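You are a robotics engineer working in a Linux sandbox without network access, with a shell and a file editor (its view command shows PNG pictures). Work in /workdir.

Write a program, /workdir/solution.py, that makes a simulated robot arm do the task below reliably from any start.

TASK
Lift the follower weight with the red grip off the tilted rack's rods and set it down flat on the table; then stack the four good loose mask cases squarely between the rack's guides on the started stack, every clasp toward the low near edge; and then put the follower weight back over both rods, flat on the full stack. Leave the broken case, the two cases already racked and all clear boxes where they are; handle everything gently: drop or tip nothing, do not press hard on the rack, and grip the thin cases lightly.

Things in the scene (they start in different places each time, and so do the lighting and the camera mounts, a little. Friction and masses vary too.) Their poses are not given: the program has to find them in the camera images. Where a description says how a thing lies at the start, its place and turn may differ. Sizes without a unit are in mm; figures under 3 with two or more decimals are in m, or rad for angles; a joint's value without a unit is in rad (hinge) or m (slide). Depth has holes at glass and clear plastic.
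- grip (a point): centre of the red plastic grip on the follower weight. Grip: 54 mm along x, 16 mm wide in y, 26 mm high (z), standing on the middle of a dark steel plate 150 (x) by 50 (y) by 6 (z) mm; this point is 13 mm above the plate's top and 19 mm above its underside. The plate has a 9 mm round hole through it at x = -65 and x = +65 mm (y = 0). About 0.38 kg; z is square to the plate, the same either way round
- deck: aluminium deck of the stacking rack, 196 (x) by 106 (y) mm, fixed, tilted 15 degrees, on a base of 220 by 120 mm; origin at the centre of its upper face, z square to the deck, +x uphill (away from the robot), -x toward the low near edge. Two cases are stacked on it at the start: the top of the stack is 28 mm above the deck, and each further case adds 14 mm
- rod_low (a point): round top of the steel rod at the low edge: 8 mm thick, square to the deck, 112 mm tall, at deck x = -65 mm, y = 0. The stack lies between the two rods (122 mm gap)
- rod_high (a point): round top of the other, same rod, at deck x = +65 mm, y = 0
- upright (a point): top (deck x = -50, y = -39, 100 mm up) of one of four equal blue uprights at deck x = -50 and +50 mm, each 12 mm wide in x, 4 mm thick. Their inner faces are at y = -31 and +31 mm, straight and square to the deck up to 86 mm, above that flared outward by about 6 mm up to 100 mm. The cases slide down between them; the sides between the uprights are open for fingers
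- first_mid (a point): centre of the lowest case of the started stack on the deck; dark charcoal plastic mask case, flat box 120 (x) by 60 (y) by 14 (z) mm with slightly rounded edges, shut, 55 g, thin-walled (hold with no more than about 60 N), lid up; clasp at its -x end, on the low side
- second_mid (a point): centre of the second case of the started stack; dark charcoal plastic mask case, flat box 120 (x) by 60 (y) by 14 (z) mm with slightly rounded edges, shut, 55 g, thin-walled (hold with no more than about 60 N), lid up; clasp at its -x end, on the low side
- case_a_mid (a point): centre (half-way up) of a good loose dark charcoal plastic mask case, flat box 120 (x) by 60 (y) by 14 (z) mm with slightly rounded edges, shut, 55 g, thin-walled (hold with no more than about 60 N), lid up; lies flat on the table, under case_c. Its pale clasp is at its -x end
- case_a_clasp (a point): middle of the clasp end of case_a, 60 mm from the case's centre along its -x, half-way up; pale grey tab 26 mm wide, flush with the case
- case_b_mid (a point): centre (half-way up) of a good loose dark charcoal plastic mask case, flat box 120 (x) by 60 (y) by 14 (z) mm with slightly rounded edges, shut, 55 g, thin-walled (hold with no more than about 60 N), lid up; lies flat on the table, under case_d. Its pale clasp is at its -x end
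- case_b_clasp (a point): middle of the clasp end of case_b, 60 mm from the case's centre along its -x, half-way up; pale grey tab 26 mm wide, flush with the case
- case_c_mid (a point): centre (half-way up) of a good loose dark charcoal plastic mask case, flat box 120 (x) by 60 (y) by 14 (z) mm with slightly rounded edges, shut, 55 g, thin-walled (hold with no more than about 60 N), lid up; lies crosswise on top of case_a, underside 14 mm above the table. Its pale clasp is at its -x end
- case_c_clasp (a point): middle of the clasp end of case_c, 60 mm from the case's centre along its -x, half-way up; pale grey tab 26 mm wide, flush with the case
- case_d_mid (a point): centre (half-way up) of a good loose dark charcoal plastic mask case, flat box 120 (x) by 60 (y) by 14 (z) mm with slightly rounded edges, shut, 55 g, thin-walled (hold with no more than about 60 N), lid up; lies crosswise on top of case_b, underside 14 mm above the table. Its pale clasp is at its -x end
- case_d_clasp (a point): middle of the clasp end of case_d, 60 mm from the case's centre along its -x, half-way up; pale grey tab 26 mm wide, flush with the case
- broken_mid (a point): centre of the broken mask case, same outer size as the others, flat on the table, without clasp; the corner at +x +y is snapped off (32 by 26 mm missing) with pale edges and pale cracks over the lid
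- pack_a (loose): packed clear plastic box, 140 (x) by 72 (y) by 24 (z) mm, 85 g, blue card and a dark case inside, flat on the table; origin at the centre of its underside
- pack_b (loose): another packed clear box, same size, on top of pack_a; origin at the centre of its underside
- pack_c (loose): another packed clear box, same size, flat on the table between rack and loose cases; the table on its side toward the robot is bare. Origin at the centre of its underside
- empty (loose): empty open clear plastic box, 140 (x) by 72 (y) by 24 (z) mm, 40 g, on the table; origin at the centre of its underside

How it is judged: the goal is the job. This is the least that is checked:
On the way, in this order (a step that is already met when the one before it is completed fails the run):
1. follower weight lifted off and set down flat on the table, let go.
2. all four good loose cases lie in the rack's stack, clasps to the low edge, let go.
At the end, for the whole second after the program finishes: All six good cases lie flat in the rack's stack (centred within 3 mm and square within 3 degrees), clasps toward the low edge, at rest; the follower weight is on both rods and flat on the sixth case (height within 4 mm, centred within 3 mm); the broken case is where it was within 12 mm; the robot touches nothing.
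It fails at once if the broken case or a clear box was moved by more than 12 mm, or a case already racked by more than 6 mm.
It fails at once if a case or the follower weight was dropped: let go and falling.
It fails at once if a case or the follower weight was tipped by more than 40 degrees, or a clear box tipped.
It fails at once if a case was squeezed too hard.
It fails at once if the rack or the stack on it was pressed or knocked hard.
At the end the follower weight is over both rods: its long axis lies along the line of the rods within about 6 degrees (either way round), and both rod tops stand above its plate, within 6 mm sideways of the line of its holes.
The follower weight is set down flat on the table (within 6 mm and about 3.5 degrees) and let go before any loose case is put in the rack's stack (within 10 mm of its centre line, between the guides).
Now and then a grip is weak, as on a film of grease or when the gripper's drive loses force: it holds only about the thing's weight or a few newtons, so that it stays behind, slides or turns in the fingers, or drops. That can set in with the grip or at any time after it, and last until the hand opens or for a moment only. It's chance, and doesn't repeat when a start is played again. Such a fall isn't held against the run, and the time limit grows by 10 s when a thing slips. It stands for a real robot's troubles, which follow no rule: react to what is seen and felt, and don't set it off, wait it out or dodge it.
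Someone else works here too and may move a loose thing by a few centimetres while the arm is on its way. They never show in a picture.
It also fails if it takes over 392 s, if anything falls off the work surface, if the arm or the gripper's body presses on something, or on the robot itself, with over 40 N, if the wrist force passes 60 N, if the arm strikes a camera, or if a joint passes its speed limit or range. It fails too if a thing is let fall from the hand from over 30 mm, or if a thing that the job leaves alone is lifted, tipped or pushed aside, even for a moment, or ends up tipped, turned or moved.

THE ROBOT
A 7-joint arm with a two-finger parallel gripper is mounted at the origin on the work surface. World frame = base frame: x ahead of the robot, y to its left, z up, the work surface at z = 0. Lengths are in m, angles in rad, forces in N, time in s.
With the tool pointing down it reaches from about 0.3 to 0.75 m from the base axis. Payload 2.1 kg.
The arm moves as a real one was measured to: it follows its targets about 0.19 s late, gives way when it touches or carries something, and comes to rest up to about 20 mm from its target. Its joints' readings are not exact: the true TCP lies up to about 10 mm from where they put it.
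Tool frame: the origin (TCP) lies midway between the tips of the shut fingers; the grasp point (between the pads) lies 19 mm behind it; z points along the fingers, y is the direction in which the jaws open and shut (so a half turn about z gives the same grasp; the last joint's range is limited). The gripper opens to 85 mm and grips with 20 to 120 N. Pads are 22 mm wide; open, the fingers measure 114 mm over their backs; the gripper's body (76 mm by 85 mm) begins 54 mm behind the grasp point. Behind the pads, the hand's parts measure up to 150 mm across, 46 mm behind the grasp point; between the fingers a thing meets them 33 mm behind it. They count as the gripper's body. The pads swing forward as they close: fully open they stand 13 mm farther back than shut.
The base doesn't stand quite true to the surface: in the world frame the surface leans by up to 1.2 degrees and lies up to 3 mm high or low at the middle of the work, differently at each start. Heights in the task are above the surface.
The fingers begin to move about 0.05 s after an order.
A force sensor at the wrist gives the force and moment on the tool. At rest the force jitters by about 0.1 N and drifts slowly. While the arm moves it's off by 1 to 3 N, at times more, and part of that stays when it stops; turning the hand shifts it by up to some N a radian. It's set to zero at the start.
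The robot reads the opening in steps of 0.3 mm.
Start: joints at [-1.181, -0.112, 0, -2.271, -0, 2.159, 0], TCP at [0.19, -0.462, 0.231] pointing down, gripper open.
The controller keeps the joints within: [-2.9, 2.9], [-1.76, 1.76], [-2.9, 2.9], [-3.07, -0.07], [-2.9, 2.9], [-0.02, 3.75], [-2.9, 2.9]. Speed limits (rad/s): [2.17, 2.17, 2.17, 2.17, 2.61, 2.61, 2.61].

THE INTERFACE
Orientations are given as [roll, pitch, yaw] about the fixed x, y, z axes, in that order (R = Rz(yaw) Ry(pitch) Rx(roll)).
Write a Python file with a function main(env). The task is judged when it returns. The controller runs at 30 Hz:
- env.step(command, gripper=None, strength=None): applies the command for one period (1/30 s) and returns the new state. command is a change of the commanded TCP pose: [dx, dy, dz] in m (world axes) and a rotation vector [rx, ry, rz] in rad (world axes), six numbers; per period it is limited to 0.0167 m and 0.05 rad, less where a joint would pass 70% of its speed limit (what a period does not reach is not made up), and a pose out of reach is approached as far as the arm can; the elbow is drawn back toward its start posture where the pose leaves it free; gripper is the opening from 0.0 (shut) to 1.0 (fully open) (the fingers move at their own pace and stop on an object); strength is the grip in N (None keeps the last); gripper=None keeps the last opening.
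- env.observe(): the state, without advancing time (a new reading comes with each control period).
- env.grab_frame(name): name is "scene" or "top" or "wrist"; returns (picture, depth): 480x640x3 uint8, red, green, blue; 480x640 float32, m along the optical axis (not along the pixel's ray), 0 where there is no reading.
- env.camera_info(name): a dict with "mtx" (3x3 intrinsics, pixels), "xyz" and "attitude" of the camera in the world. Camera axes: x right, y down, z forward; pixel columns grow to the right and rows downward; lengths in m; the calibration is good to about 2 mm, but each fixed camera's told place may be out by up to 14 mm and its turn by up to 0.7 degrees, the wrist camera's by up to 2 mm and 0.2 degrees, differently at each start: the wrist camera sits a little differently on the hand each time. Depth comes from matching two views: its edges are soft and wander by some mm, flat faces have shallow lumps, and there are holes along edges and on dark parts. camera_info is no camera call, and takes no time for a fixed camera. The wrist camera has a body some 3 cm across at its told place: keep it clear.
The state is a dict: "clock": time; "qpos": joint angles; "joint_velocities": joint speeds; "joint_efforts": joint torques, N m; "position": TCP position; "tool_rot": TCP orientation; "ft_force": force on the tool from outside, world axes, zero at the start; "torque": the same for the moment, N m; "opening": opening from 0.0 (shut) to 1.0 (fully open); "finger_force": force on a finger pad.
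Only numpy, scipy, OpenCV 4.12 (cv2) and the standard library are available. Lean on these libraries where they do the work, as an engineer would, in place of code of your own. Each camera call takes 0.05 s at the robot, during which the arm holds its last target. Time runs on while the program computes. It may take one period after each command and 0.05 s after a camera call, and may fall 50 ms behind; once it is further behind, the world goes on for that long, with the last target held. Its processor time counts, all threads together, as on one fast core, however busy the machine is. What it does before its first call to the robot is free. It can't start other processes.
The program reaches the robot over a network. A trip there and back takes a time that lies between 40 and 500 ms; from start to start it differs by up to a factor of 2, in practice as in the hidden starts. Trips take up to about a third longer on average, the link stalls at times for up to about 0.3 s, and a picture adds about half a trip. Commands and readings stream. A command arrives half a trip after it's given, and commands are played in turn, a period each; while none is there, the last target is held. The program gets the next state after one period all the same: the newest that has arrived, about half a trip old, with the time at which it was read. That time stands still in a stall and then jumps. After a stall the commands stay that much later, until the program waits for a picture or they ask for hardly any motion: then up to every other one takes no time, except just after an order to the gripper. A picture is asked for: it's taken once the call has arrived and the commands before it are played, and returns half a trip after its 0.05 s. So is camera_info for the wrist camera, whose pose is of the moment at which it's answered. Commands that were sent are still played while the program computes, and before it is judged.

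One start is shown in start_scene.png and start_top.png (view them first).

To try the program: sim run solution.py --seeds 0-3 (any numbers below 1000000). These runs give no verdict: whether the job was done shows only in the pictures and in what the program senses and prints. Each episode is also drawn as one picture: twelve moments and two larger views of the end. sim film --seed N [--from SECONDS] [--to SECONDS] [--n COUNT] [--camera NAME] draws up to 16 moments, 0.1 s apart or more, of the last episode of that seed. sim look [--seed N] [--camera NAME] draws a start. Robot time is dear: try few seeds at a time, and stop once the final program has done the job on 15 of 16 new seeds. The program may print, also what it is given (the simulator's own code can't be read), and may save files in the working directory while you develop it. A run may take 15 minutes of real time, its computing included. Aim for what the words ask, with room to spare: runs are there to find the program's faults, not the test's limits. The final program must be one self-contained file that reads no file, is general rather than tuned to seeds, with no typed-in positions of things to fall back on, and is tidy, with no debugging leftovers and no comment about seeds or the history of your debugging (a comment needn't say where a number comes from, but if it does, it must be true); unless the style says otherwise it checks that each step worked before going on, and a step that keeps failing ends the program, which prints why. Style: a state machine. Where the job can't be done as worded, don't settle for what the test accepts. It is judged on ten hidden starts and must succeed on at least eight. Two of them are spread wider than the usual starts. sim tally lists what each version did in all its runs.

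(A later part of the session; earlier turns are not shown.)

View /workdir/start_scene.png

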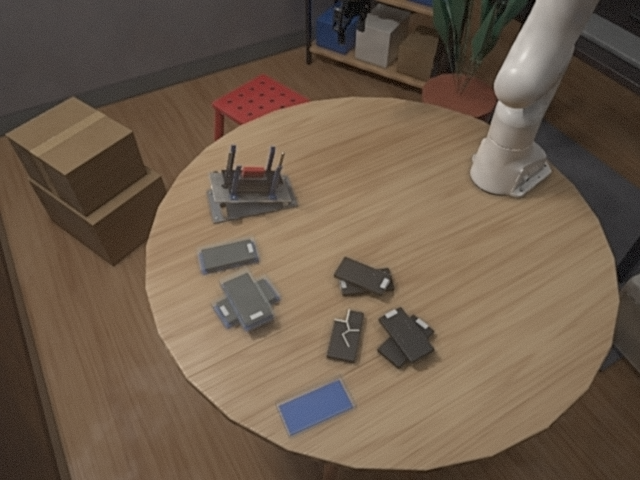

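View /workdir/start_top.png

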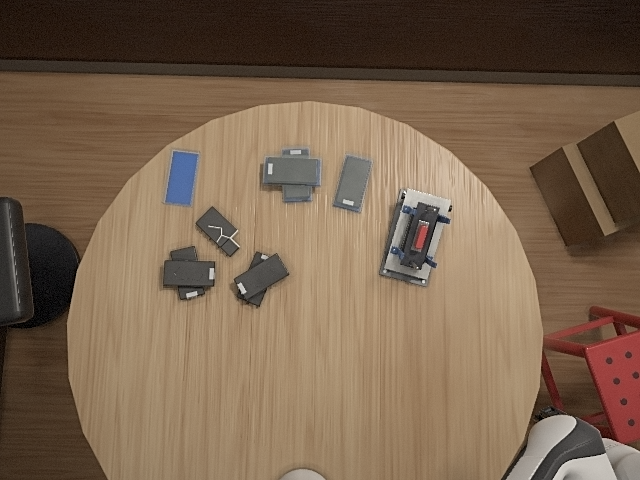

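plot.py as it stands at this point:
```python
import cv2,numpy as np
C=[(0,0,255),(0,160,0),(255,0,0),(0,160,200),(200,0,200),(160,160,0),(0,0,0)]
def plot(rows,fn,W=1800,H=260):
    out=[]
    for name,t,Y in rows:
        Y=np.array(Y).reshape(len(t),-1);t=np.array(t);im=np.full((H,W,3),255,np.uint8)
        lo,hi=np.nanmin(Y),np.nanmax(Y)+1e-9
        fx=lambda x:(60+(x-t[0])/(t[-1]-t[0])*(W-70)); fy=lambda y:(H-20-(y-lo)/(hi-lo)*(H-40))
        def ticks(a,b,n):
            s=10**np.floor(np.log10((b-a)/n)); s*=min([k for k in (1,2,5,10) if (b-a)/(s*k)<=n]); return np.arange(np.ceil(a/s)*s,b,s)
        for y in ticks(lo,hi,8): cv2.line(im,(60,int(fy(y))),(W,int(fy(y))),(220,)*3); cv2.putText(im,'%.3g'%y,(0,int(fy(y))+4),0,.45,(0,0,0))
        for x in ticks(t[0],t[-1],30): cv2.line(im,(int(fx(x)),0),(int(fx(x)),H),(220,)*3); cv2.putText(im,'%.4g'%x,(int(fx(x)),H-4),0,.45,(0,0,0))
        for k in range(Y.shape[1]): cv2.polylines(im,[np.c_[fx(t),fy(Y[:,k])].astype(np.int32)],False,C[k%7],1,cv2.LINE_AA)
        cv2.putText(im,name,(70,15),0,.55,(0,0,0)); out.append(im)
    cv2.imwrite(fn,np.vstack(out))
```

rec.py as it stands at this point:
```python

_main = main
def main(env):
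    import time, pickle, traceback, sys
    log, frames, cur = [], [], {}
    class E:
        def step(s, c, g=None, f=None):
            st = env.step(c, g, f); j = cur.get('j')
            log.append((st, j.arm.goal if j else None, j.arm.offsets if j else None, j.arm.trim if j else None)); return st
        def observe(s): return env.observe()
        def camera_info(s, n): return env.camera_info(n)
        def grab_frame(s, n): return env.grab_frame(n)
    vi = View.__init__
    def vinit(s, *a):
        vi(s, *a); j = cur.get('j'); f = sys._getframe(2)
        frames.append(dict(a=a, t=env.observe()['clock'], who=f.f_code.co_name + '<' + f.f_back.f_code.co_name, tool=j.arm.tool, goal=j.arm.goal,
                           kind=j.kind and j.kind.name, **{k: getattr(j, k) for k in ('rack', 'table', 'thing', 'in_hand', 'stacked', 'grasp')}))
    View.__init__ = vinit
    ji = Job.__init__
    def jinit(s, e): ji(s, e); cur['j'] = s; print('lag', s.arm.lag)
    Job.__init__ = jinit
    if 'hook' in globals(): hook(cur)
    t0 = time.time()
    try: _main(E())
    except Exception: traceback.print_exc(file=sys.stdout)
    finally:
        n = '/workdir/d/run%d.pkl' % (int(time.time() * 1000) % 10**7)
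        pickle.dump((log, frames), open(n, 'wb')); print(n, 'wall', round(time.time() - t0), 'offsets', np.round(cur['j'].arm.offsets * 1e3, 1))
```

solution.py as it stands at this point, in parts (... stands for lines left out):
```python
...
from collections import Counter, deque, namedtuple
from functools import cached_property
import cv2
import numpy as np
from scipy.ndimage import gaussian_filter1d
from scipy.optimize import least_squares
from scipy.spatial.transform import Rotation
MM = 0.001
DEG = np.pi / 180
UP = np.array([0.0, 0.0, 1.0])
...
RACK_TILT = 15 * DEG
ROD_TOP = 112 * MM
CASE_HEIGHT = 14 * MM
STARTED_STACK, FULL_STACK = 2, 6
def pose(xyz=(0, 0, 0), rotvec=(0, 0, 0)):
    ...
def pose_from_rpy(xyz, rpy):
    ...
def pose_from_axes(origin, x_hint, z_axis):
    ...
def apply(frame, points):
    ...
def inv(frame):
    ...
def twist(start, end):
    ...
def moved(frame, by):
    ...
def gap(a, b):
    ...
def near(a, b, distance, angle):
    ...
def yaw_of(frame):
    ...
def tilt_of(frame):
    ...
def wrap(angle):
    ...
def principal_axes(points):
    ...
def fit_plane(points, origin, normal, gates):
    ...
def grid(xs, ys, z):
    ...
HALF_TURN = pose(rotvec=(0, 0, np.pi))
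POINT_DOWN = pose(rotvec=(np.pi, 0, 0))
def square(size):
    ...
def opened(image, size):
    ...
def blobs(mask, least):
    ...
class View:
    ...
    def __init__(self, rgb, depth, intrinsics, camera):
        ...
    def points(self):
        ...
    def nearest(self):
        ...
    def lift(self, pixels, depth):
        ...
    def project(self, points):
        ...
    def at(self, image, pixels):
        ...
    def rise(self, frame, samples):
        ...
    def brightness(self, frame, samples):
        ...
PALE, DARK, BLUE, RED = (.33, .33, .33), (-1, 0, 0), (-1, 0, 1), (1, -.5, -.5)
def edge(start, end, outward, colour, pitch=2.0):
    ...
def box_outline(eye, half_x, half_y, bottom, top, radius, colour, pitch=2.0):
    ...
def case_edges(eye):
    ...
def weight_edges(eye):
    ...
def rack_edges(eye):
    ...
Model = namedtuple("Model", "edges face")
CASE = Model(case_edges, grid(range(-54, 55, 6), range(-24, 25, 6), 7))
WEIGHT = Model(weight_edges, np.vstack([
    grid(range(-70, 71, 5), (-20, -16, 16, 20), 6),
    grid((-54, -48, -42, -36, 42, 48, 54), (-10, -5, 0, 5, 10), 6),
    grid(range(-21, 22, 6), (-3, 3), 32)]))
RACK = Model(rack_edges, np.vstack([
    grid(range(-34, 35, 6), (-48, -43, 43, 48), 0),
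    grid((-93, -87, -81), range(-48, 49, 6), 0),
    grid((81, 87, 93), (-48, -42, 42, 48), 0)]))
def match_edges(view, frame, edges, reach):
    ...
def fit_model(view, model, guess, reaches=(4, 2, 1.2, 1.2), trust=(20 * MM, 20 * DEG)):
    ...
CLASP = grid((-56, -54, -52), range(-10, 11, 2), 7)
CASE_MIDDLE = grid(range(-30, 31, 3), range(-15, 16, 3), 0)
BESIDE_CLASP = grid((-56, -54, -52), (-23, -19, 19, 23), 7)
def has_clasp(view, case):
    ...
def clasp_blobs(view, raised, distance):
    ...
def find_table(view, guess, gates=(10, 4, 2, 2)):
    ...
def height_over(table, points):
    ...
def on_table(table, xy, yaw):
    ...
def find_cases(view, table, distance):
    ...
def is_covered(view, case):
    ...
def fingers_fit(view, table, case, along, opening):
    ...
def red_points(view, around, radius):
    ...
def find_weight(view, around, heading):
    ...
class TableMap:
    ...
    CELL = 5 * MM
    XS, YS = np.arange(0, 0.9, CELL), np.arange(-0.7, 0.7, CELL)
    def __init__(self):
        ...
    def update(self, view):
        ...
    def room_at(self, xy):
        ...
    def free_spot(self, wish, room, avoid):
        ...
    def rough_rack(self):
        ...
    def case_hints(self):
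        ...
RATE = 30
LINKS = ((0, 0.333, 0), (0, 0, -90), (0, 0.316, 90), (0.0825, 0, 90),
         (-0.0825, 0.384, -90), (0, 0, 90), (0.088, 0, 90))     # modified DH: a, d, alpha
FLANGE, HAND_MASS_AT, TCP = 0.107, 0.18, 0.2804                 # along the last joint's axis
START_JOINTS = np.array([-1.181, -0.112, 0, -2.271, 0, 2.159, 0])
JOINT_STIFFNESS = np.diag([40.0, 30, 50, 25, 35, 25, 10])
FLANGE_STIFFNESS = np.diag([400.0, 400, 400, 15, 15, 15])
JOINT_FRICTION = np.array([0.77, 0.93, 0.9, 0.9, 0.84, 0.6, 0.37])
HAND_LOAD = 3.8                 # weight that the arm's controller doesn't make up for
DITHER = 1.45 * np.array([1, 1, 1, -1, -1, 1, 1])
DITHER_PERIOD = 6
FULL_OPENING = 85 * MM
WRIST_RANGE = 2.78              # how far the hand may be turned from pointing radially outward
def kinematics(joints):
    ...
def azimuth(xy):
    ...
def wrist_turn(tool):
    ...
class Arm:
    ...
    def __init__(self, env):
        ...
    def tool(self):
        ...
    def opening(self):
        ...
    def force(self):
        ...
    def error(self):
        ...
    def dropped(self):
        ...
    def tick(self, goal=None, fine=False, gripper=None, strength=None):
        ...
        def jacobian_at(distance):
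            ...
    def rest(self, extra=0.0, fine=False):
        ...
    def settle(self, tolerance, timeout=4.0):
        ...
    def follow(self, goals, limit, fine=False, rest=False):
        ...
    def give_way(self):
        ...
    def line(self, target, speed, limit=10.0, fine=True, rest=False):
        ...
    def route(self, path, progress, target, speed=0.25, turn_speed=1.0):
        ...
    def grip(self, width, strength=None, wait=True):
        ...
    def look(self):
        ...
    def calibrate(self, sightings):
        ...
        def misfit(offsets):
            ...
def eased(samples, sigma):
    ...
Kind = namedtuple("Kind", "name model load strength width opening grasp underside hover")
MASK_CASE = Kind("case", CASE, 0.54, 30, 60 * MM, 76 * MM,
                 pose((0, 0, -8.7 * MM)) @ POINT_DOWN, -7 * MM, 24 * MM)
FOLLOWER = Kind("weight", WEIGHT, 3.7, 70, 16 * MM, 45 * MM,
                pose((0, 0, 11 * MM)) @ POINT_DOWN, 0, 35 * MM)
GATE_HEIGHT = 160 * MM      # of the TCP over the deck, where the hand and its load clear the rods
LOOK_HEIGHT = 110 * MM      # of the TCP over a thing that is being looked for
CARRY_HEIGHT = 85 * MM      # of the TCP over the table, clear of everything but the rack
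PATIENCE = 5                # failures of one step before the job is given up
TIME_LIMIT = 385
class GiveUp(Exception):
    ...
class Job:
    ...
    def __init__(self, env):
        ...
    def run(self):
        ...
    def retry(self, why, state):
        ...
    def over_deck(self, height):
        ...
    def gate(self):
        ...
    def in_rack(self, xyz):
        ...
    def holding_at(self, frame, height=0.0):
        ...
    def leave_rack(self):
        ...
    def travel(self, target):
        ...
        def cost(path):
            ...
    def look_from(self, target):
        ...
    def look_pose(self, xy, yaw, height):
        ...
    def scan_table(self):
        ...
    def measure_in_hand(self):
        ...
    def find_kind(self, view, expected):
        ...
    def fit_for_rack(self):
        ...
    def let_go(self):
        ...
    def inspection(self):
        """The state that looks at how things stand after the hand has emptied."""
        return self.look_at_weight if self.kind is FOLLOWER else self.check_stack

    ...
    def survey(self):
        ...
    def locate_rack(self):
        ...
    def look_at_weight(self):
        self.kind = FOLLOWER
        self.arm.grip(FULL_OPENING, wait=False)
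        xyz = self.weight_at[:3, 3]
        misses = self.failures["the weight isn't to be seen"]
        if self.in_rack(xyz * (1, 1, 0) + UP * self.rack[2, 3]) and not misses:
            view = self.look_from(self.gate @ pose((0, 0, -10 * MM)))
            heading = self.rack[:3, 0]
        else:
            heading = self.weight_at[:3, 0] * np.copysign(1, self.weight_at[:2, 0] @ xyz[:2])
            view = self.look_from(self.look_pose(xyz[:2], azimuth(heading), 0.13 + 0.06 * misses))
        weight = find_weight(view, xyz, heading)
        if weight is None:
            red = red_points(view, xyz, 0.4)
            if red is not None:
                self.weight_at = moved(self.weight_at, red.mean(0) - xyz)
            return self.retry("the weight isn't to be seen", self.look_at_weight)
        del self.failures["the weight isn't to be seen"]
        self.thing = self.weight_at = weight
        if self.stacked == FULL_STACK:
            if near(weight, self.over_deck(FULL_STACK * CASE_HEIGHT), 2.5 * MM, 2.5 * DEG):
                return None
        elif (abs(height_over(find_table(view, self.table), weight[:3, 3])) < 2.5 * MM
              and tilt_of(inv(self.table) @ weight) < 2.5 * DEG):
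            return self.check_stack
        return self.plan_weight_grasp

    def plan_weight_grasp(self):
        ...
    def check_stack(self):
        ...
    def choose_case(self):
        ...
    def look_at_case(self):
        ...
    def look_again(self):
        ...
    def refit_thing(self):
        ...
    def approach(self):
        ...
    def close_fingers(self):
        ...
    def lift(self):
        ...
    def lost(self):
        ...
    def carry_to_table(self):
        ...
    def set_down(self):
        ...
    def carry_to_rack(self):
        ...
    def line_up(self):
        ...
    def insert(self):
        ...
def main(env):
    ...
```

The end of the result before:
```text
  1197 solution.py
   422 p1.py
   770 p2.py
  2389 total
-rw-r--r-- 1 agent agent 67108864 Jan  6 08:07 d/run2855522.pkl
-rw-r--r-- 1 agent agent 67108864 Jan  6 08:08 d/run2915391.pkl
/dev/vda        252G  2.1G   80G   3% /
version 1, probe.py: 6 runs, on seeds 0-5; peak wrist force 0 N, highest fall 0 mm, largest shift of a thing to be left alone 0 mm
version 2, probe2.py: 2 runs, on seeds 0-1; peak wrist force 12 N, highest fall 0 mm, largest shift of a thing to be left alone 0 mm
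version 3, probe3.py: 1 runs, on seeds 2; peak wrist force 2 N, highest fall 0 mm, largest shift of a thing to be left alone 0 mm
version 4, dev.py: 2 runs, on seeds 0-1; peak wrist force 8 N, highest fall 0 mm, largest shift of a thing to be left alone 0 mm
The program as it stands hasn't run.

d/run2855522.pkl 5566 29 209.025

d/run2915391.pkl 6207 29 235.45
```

```bash
cd /workdir; python3 - <<'E'
s=open('rec.py').read()
s=s.replace("pickle.dump((log, frames), open(n, 'wb'));","""for f in frames: f['a']=(f['a'][0],np.clip(f['a'][1]/5e-5,0,65535).astype(np.uint16))+f['a'][2:]
        pickle.dump((log, len(frames)), open(n, 'wb'))
        for k in range(0,len(frames),30): pickle.dump(frames[k:k+30], open(n+'.%d'%k, 'wb'))
       """)
open('rec.py','w').write(s)
E
cat >> dbg.py <<'E'
def load(n):
    log,fr=pickle.load(open(n,'rb'))
    if isinstance(fr,int):
        fr=[f for k in range(0,fr,30) for f in pickle.load(open(n+'.%d'%k,'rb'))]
        for f in fr: f['a']=(f['a'][0],f['a'][1].astype(np.float32)*5e-5)+f['a'][2:]
    return log[1:],fr
E
cat > an.py <<'E'
exec(open('solution.py').read());exec(open('dbg.py').read())
import sys;from plot import plot
log,fr=load(sys.argv[1]);a,b=float(sys.argv[2]),float(sys.argv[3])
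log=[l for l in log if a<l[0]['clock']<b]
rack=[f for f in fr if f['t']<b][-1]['rack'];t=np.array([l[0]['clock'] for l in log]);S=lambda k:np.array([l[0][k] for l in log])
T=[inv(rack)@kinematics(l[0]['qpos']+l[2])[0] for l in log];G=[inv(rack)@l[1] for l in log]
P=np.array([x[:3,3] for x in T])*1e3;Q=np.array([x[:3,3] for x in G])*1e3;E=np.array([twist(x,y) for x,y in zip(T,G)])
plot([('z',t,np.c_[P[:,2],Q[:,2]]),('err rack xyz',t,np.clip(E[:,:3]*1e3,-5,5)),('rot err',t,np.clip(E[:,3:]*57.3,-1.5,1.5)),('F rack',t,S('ft_force')@rack[:3,:3]),('open,ff',t,np.c_[S('opening')*85,S('finger_force')]),('trim',t,np.array([l[3][:3]*1e3 for l in log]))],'d/a.png')
E
python3 an.py d/sal2915391.pkl 36 90
cat > fr.py <<'E'
exec(open('solution.py').read());exec(open('dbg.py').read())
import sys
log,fr=load(sys.argv[1]);a,b=float(sys.argv[2]),float(sys.argv[3]);O=[]
for f in fr:
    if not a<f['t']<b or 'scan' in f['who']:continue
    v=View(*f['a']);M={'case':CASE,'weight':WEIGHT,None:WEIGHT}[f['kind']];it=[];txt=''
    if 'measure' in f['who'] or 'refit' in f['who']:
        g=f['tool']@f['in_hand'] if 'measure' in f['who'] else f['thing']
        T=fit_model(v,M,g,(5,3,2,1.2,1.2));it=[(M,T if T is not None else g)]
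        txt='FAIL' if T is None else 'hand '+show(inv(POINT_DOWN)@inv(f['tool'])@T)+' chg %s'%(twist(g,T)[:3]*1e3)+' res %s'%resid(v,M,T)
        if T is not None and np.linalg.norm((inv(f['rack'])@T)[:2,3])<.03:
            txt+='\n      in rack '+show(inv(f['rack'])@T)
            R=fit_model(v,RACK,f['rack'],(3,2,1.2,1.2),(3*MM,.3*DEG));it.append((RACK,R))
            if R is not None: txt+='  rack112 '+show(pose((0,0,-.112))@inv(f['rack'])@R@pose((0,0,.112)))
    elif 'check_stack' in f['who']:
        R=fit_model(v,RACK,f['rack'],(3,2,1.2,1.2),(3*MM,.5*DEG));it.append((RACK,R))
        txt='FAIL' if R is None else 'rack112 '+show(pose((0,0,-.112))@inv(f['rack'])@R@pose((0,0,.112)))
    print('%.1f'%f['t'],f['who'],txt)
    im=draw(v,it,1);cv2.putText(im,'%.1f %s'%(f['t'],f['who']),(5,20),0,.6,(0,255,0),2);O.append(im)
O=O[:12];O+=[O[0]*0]*(-len(O)%3)
cv2.imwrite('d/b.png',np.vstack([np.hstack(O[k:k+3]) for k in range(0,len(O),3)]))
E
python3 fr.py d/sal2855522.pkl 0 300 2>/dev/null;python3 fr.py d/sal2915391.pkl 9 300 2>/dev/null
```

View /workdir/d/a.png

View /workdir/d/b.png

```text
0.5 survey<run 
3.6 look_from<locate_rack 
6.1 locate_rack<run 
8.5 refit_thing<approach hand p [  2.09   0.8  -47.11] rpy [ 0.12 -0.13 -0.01] chg [-0.07 -0.13  0.37] res [-0.04 -0.05 -0.12 -0.08  0.15  0.12 -0.    0.04  0.03]
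      in rack p [-0.34 -0.23 28.44] rpy [-0.05 -0.03  0.02]  rack112 p [ 0.16 -0.03  0.66] rpy [ 0.02 -0.28  0.13]
11.7 refit_thing<approach hand p [  1.18   0.81 -12.29] rpy [ 0.04 -0.11 -0.05] chg [0.28 0.38 0.24] res [-0.02   nan  0.01  0.03  0.13  0.07  0.01  0.04  0.01]
      in rack p [-0.24  0.25 28.66] rpy [-0.12 -0.11  0.05]  rack112 p [0.07 0.3  0.65] rpy [-0.02 -0.07  0.04]
18.3 measure_in_hand<lift hand p [  0.1    1.15 -11.77] rpy [-0.2   0.01  0.05] chg [ 0.85  0.82 -0.71] res [-0.02   nan  0.09  0.03  0.18  0.03 -0.44  0.05  0.09]
      in rack p [  3.08  -0.46 130.7 ] rpy [-0.53 -0.14  0.05]  rack112 p [0.4  0.2  0.61] rpy [-0.26 -0.25 -0.06]
22.1 measure_in_hand<set_down hand p [  0.06   1.39 -11.8 ] rpy [0.01 0.02 0.17] chg [ 0.16  0.19 -0.03] res [ 0.01   nan -0.53 -0.05  0.05  0.21 -0.42 -0.03  0.13]
26.3 measure_in_hand<set_down hand p [  0.     1.24 -11.74] rpy [-0.06  0.25  0.03] chg [-0.15 -0.05  0.06] res [ 0.01   nan  1.44  0.01  0.07  0.11 -0.47 -0.    0.09]
29.8 look_from<look_at_weight 
32.7 look_from<check_stack rack112 p [ 0.03  0.22 -0.06] rpy [ 0.05 -0.01  0.03]
33.1 choose_case<run 
37.4 look_from<look_at_case 
40.1 refit_thing<approach hand p [ -3.03  -0.12 -14.74] rpy [-0.29  0.56 -0.02] chg [ 0.3  -0.21  0.57] res [-0.1  -0.13 -0.26 -0.26 -0.09 -0.03 -0.38  0.06]
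42.9 refit_thing<approach hand p [-2.63  0.    7.91] rpy [0.14 0.24 0.22] chg [0.19 0.24 0.36] res [-0.15   nan -0.18 -0.27 -0.11 -0.08 -0.41  0.05]
47.8 measure_in_hand<lift hand p [-0.62  1.22  8.31] rpy [-0.28  0.02  0.35] chg [ 1.04  0.89 -0.38] res [-0.09   nan -0.28 -0.17 -0.09 -0.1  -0.37  0.03]
53.5 measure_in_hand<line_up hand p [-0.72  1.24  8.35] rpy [-0.16  0.03  0.33] chg [-0.09  0.07  0.01] res [-0.1    nan  0.01 -0.02 -0.11 -0.25 -0.26  0.04]
      in rack p [ -3.19   1.55 136.47] rpy [ 0.35  0.27 -0.07]  rack112 p [0.33 0.07 0.11] rpy [ 0.08 -0.03 -0.03]
63.2 measure_in_hand<insert hand p [-0.76  1.21  8.34] rpy [-0.17  0.05  0.32] chg [-0.04 -0.01 -0.02] res [-0.38   nan -0.02 -0.06 -0.1  -0.26 -0.27  0.05]
      in rack p [ 1.06 -0.75 35.68] rpy [ 0.02 -0.12 -0.17]  rack112 p [ 0.14 -0.09  0.79] rpy [ 0.05 -0.05 -0.03]
66.9 look_from<check_stack rack112 p [ 0.03 -0.    0.06] rpy [ 0.03  0.01 -0.02]
67.4 choose_case<run 
71.8 look_from<look_at_case 
74.4 refit_thing<approach hand p [  1.4    0.23 -15.3 ] rpy [ 0.21 -0.06  0.01] chg [-0.15 -0.44  0.41] res [ 0.06   nan  0.04  0.    0.04  0.03 -0.27 -0.01]
77.2 refit_thing<approach hand p [ 1.18 -0.35  7.48] rpy [ 0.16 -0.12 -0.02] chg [ 0.03 -0.11  0.16] res [ 0.16   nan  0.06  0.03  0.06  0.03 -0.32 -0.02]
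82.9 measure_in_hand<lift hand p [0.41 1.29 8.62] rpy [-0.1  -0.07  0.02] chg [-1.33 -0.26 -0.08] res [-0.03   nan -0.01 -0.07 -0.02 -0.1  -0.18  0.03]
88.5 measure_in_hand<line_up hand p [0.16 1.18 8.67] rpy [-0.12 -0.04  0.09] chg [-0.28  0.04 -0.01] res [-0.01   nan  0.07  0.1  -0.03 -0.2  -0.09 -0.03]
      in rack p [ -2.59   0.2  136.81] rpy [-0.16  0.19  0.09]  rack112 p [0.45 0.04 0.35] rpy [ 0.05 -0.1   0.1 ]
97.9 measure_in_hand<insert hand p [0.2  1.19 8.68] rpy [-0.18 -0.07  0.03] chg [ 0.04 -0.01  0.01] res [-0.14   nan  0.1   0.11 -0.07 -0.13 -0.17 -0.04]
      in rack p [ 1.16 -0.7  49.72] rpy [-0.03 -0.14 -0.1 ]  rack112 p [0.1  0.01 0.52] rpy [0.13 0.01 0.04]
101.6 look_from<check_stack rack112 p [-0.09 -0.03  0.04] rpy [-0.02 -0.03 -0.01]
102.0 choose_case<run 
107.2 look_from<look_at_case 
109.9 refit_thing<approach hand p [  1.54  -1.15 -15.2 ] rpy [ 0.18 -0.21 -0.12] chg [ 0.36 -0.39  0.51] res [-0.15   nan -0.11 -0.17 -0.15 -0.22 -0.18  0.08]
9.2 refit_thing<approach hand p [  1.64  -0.03 -46.99] rpy [ 0.17 -0.11  0.01] chg [0.07 0.38 0.29] res [-0.04 -0.09 -0.04 -0.08  0.08  0.09 -0.01  0.06  0.04]
      in rack p [-0.26  0.07 28.37] rpy [-0.22 -0.08  0.02]  rack112 p [0.28 0.4  0.63] rpy [-0.17 -0.41  0.05]
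12.4 refit_thing<approach hand p [  1.59  -0.17 -12.62] rpy [ 0.17 -0.16 -0.15] chg [-0.    0.25  0.14] res [-0.01   nan  0.24  0.11  0.12  0.15  0.05  0.05 -0.01]
      in rack p [-0.22  0.32 28.5 ] rpy [-0.15 -0.14 -0.07]  rack112 p [0.15 0.47 0.39] rpy [-0.32 -0.04 -0.02]
19.9 measure_in_hand<lift hand p [  0.12  -0.73 -11.92] rpy [-0.17 -0.08  0.18] chg [ 0.34 -0.72 -0.86] res [-0.02   nan  0.09  0.05  0.22  0.04 -0.5   0.09  0.09]
      in rack p [  1.99  -0.52 128.63] rpy [-0.19 -0.13  0.1 ]  rack112 p [ 0.19 -0.35  0.66] rpy [-0.47 -0.44 -0.25]
23.8 measure_in_hand<set_down hand p [  0.81  -0.77 -11.84] rpy [-0.14 -0.09  0.14] chg [ 0.5  -0.48  0.07] res [-0.02   nan  0.09  0.07  0.85 -0.59 -0.39  0.03  0.1 ]
27.9 measure_in_hand<set_down hand p [  0.08  -0.81 -11.8 ] rpy [-0.17  0.02  0.13] chg [-0.58  0.45  0.05] res [-0.04   nan  0.11  0.09  0.2  -0.03 -0.17  0.07  0.05]
31.4 look_from<look_at_weight 
34.4 look_from<check_stack rack112 p [ 0.23  0.32 -0.07] rpy [-0.    0.01  0.03]
34.8 choose_case<run 
38.5 look_from<look_at_case 
41.4 refit_thing<approach hand p [  1.95  -0.02 -15.9 ] rpy [ 0.26 -0.13 -0.04] chg [-0.06 -0.44  0.31] res [-0.03   nan  0.02  0.   -0.02 -0.06 -0.25  0.01]
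44.2 refit_thing<approach hand p [1.83 0.9  8.01] rpy [ 0.18 -0.21  0.02] chg [-0.19  0.55  0.23] res [-0.01   nan  0.02  0.04 -0.   -0.06 -0.27 -0.02]
53.0 look_from<check_stack rack112 p [-0.38 -0.66  0.04] rpy [ 0.1  -0.06 -0.11]
53.4 choose_case<run 
57.6 look_from<look_at_case 
60.5 refit_thing<approach hand p [  0.16   2.57 -14.95] rpy [0.37 0.12 0.13] chg [-0.45  0.17  0.31] res [-0.14   nan -0.07 -0.15 -0.02 -0.35 -0.18  0.05]
63.3 refit_thing<approach hand p [0.39 1.89 8.06] rpy [ 0.25 -0.08  0.05] chg [-0.24  0.44  0.13] res [-0.13   nan -0.32 -0.25 -0.03 -0.32 -0.21  0.04]
67.6 measure_in_hand<lift hand p [ 0.14 -0.78  8.25] rpy [0.11 0.05 0.19] chg [ 0.29 -0.74 -0.45] res [-0.11   nan -0.04 -0.23 -0.03 -0.34 -0.18  0.04]
73.5 measure_in_hand<line_up hand p [ 0.23 -0.69  8.31] rpy [-0.01  0.07  0.13] chg [0.08 0.09 0.08] res [-0.11   nan  0.04  0.01 -0.11 -0.32 -0.26  0.01]
      in rack p [ -1.58   2.94 135.94] rpy [ 0.32  0.15 -0.12]  rack112 p [0.6  0.73 0.22] rpy [-0.02 -0.21  0.04]
86.1 measure_in_hand<insert hand p [ 0.15 -0.74  8.3 ] rpy [0.09 0.17 0.1 ] chg [-0.08 -0.05 -0.04] res [-0.19   nan  0.01  0.   -0.06 -0.36 -0.23  0.02]
      in rack p [-0.66 -0.15 35.57] rpy [ 0.2  -0.07 -0.19]  rack112 p [0.27 0.71 0.57] rpy [-0.22 -0.05  0.14]
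90.0 look_from<check_stack rack112 p [0.08 0.   0.09] rpy [-0.15  0.05  0.05]
90.5 choose_case<run 
94.0 look_from<look_at_case 
96.9 refit_thing<approach hand p [  1.53  -0.37 -16.72] rpy [ 0.28 -0.1   0.02] chg [-0.32 -0.01  0.27] res [-0.02   nan  0.   -0.01  0.   -0.06 -0.26 -0.  ]
99.7 refit_thing<approach hand p [ 0.86 -0.4   6.68] rpy [ 0.25 -0.2  -0.05] chg [-0.02  0.15  0.25] res [-0.04   nan  0.05  0.03 -0.03 -0.06 -0.28 -0.  ]
105.0 measure_in_hand<lift hand p [-0.33 -0.69  8.13] rpy [-0.14  0.08 -0.03] chg [ 0.72 -0.22 -0.59] res [-0.01   nan  0.02  0.06 -0.01 -0.13 -0.22 -0.01]
109.9 measure_in_hand<line_up hand p [-0.39 -0.75  8.13] rpy [-0.03  0.01  0.08] chg [-0.06 -0.06 -0.01] res [-0.06   nan  0.1   0.16 -0.05 -0.23 -0.06 -0.02]
      in rack p [ -1.71   1.49 136.39] rpy [0.23 0.1  0.09]  rack112 p [ 1.26  0.55 -0.04] rpy [-0.03  0.02  0.08]
```

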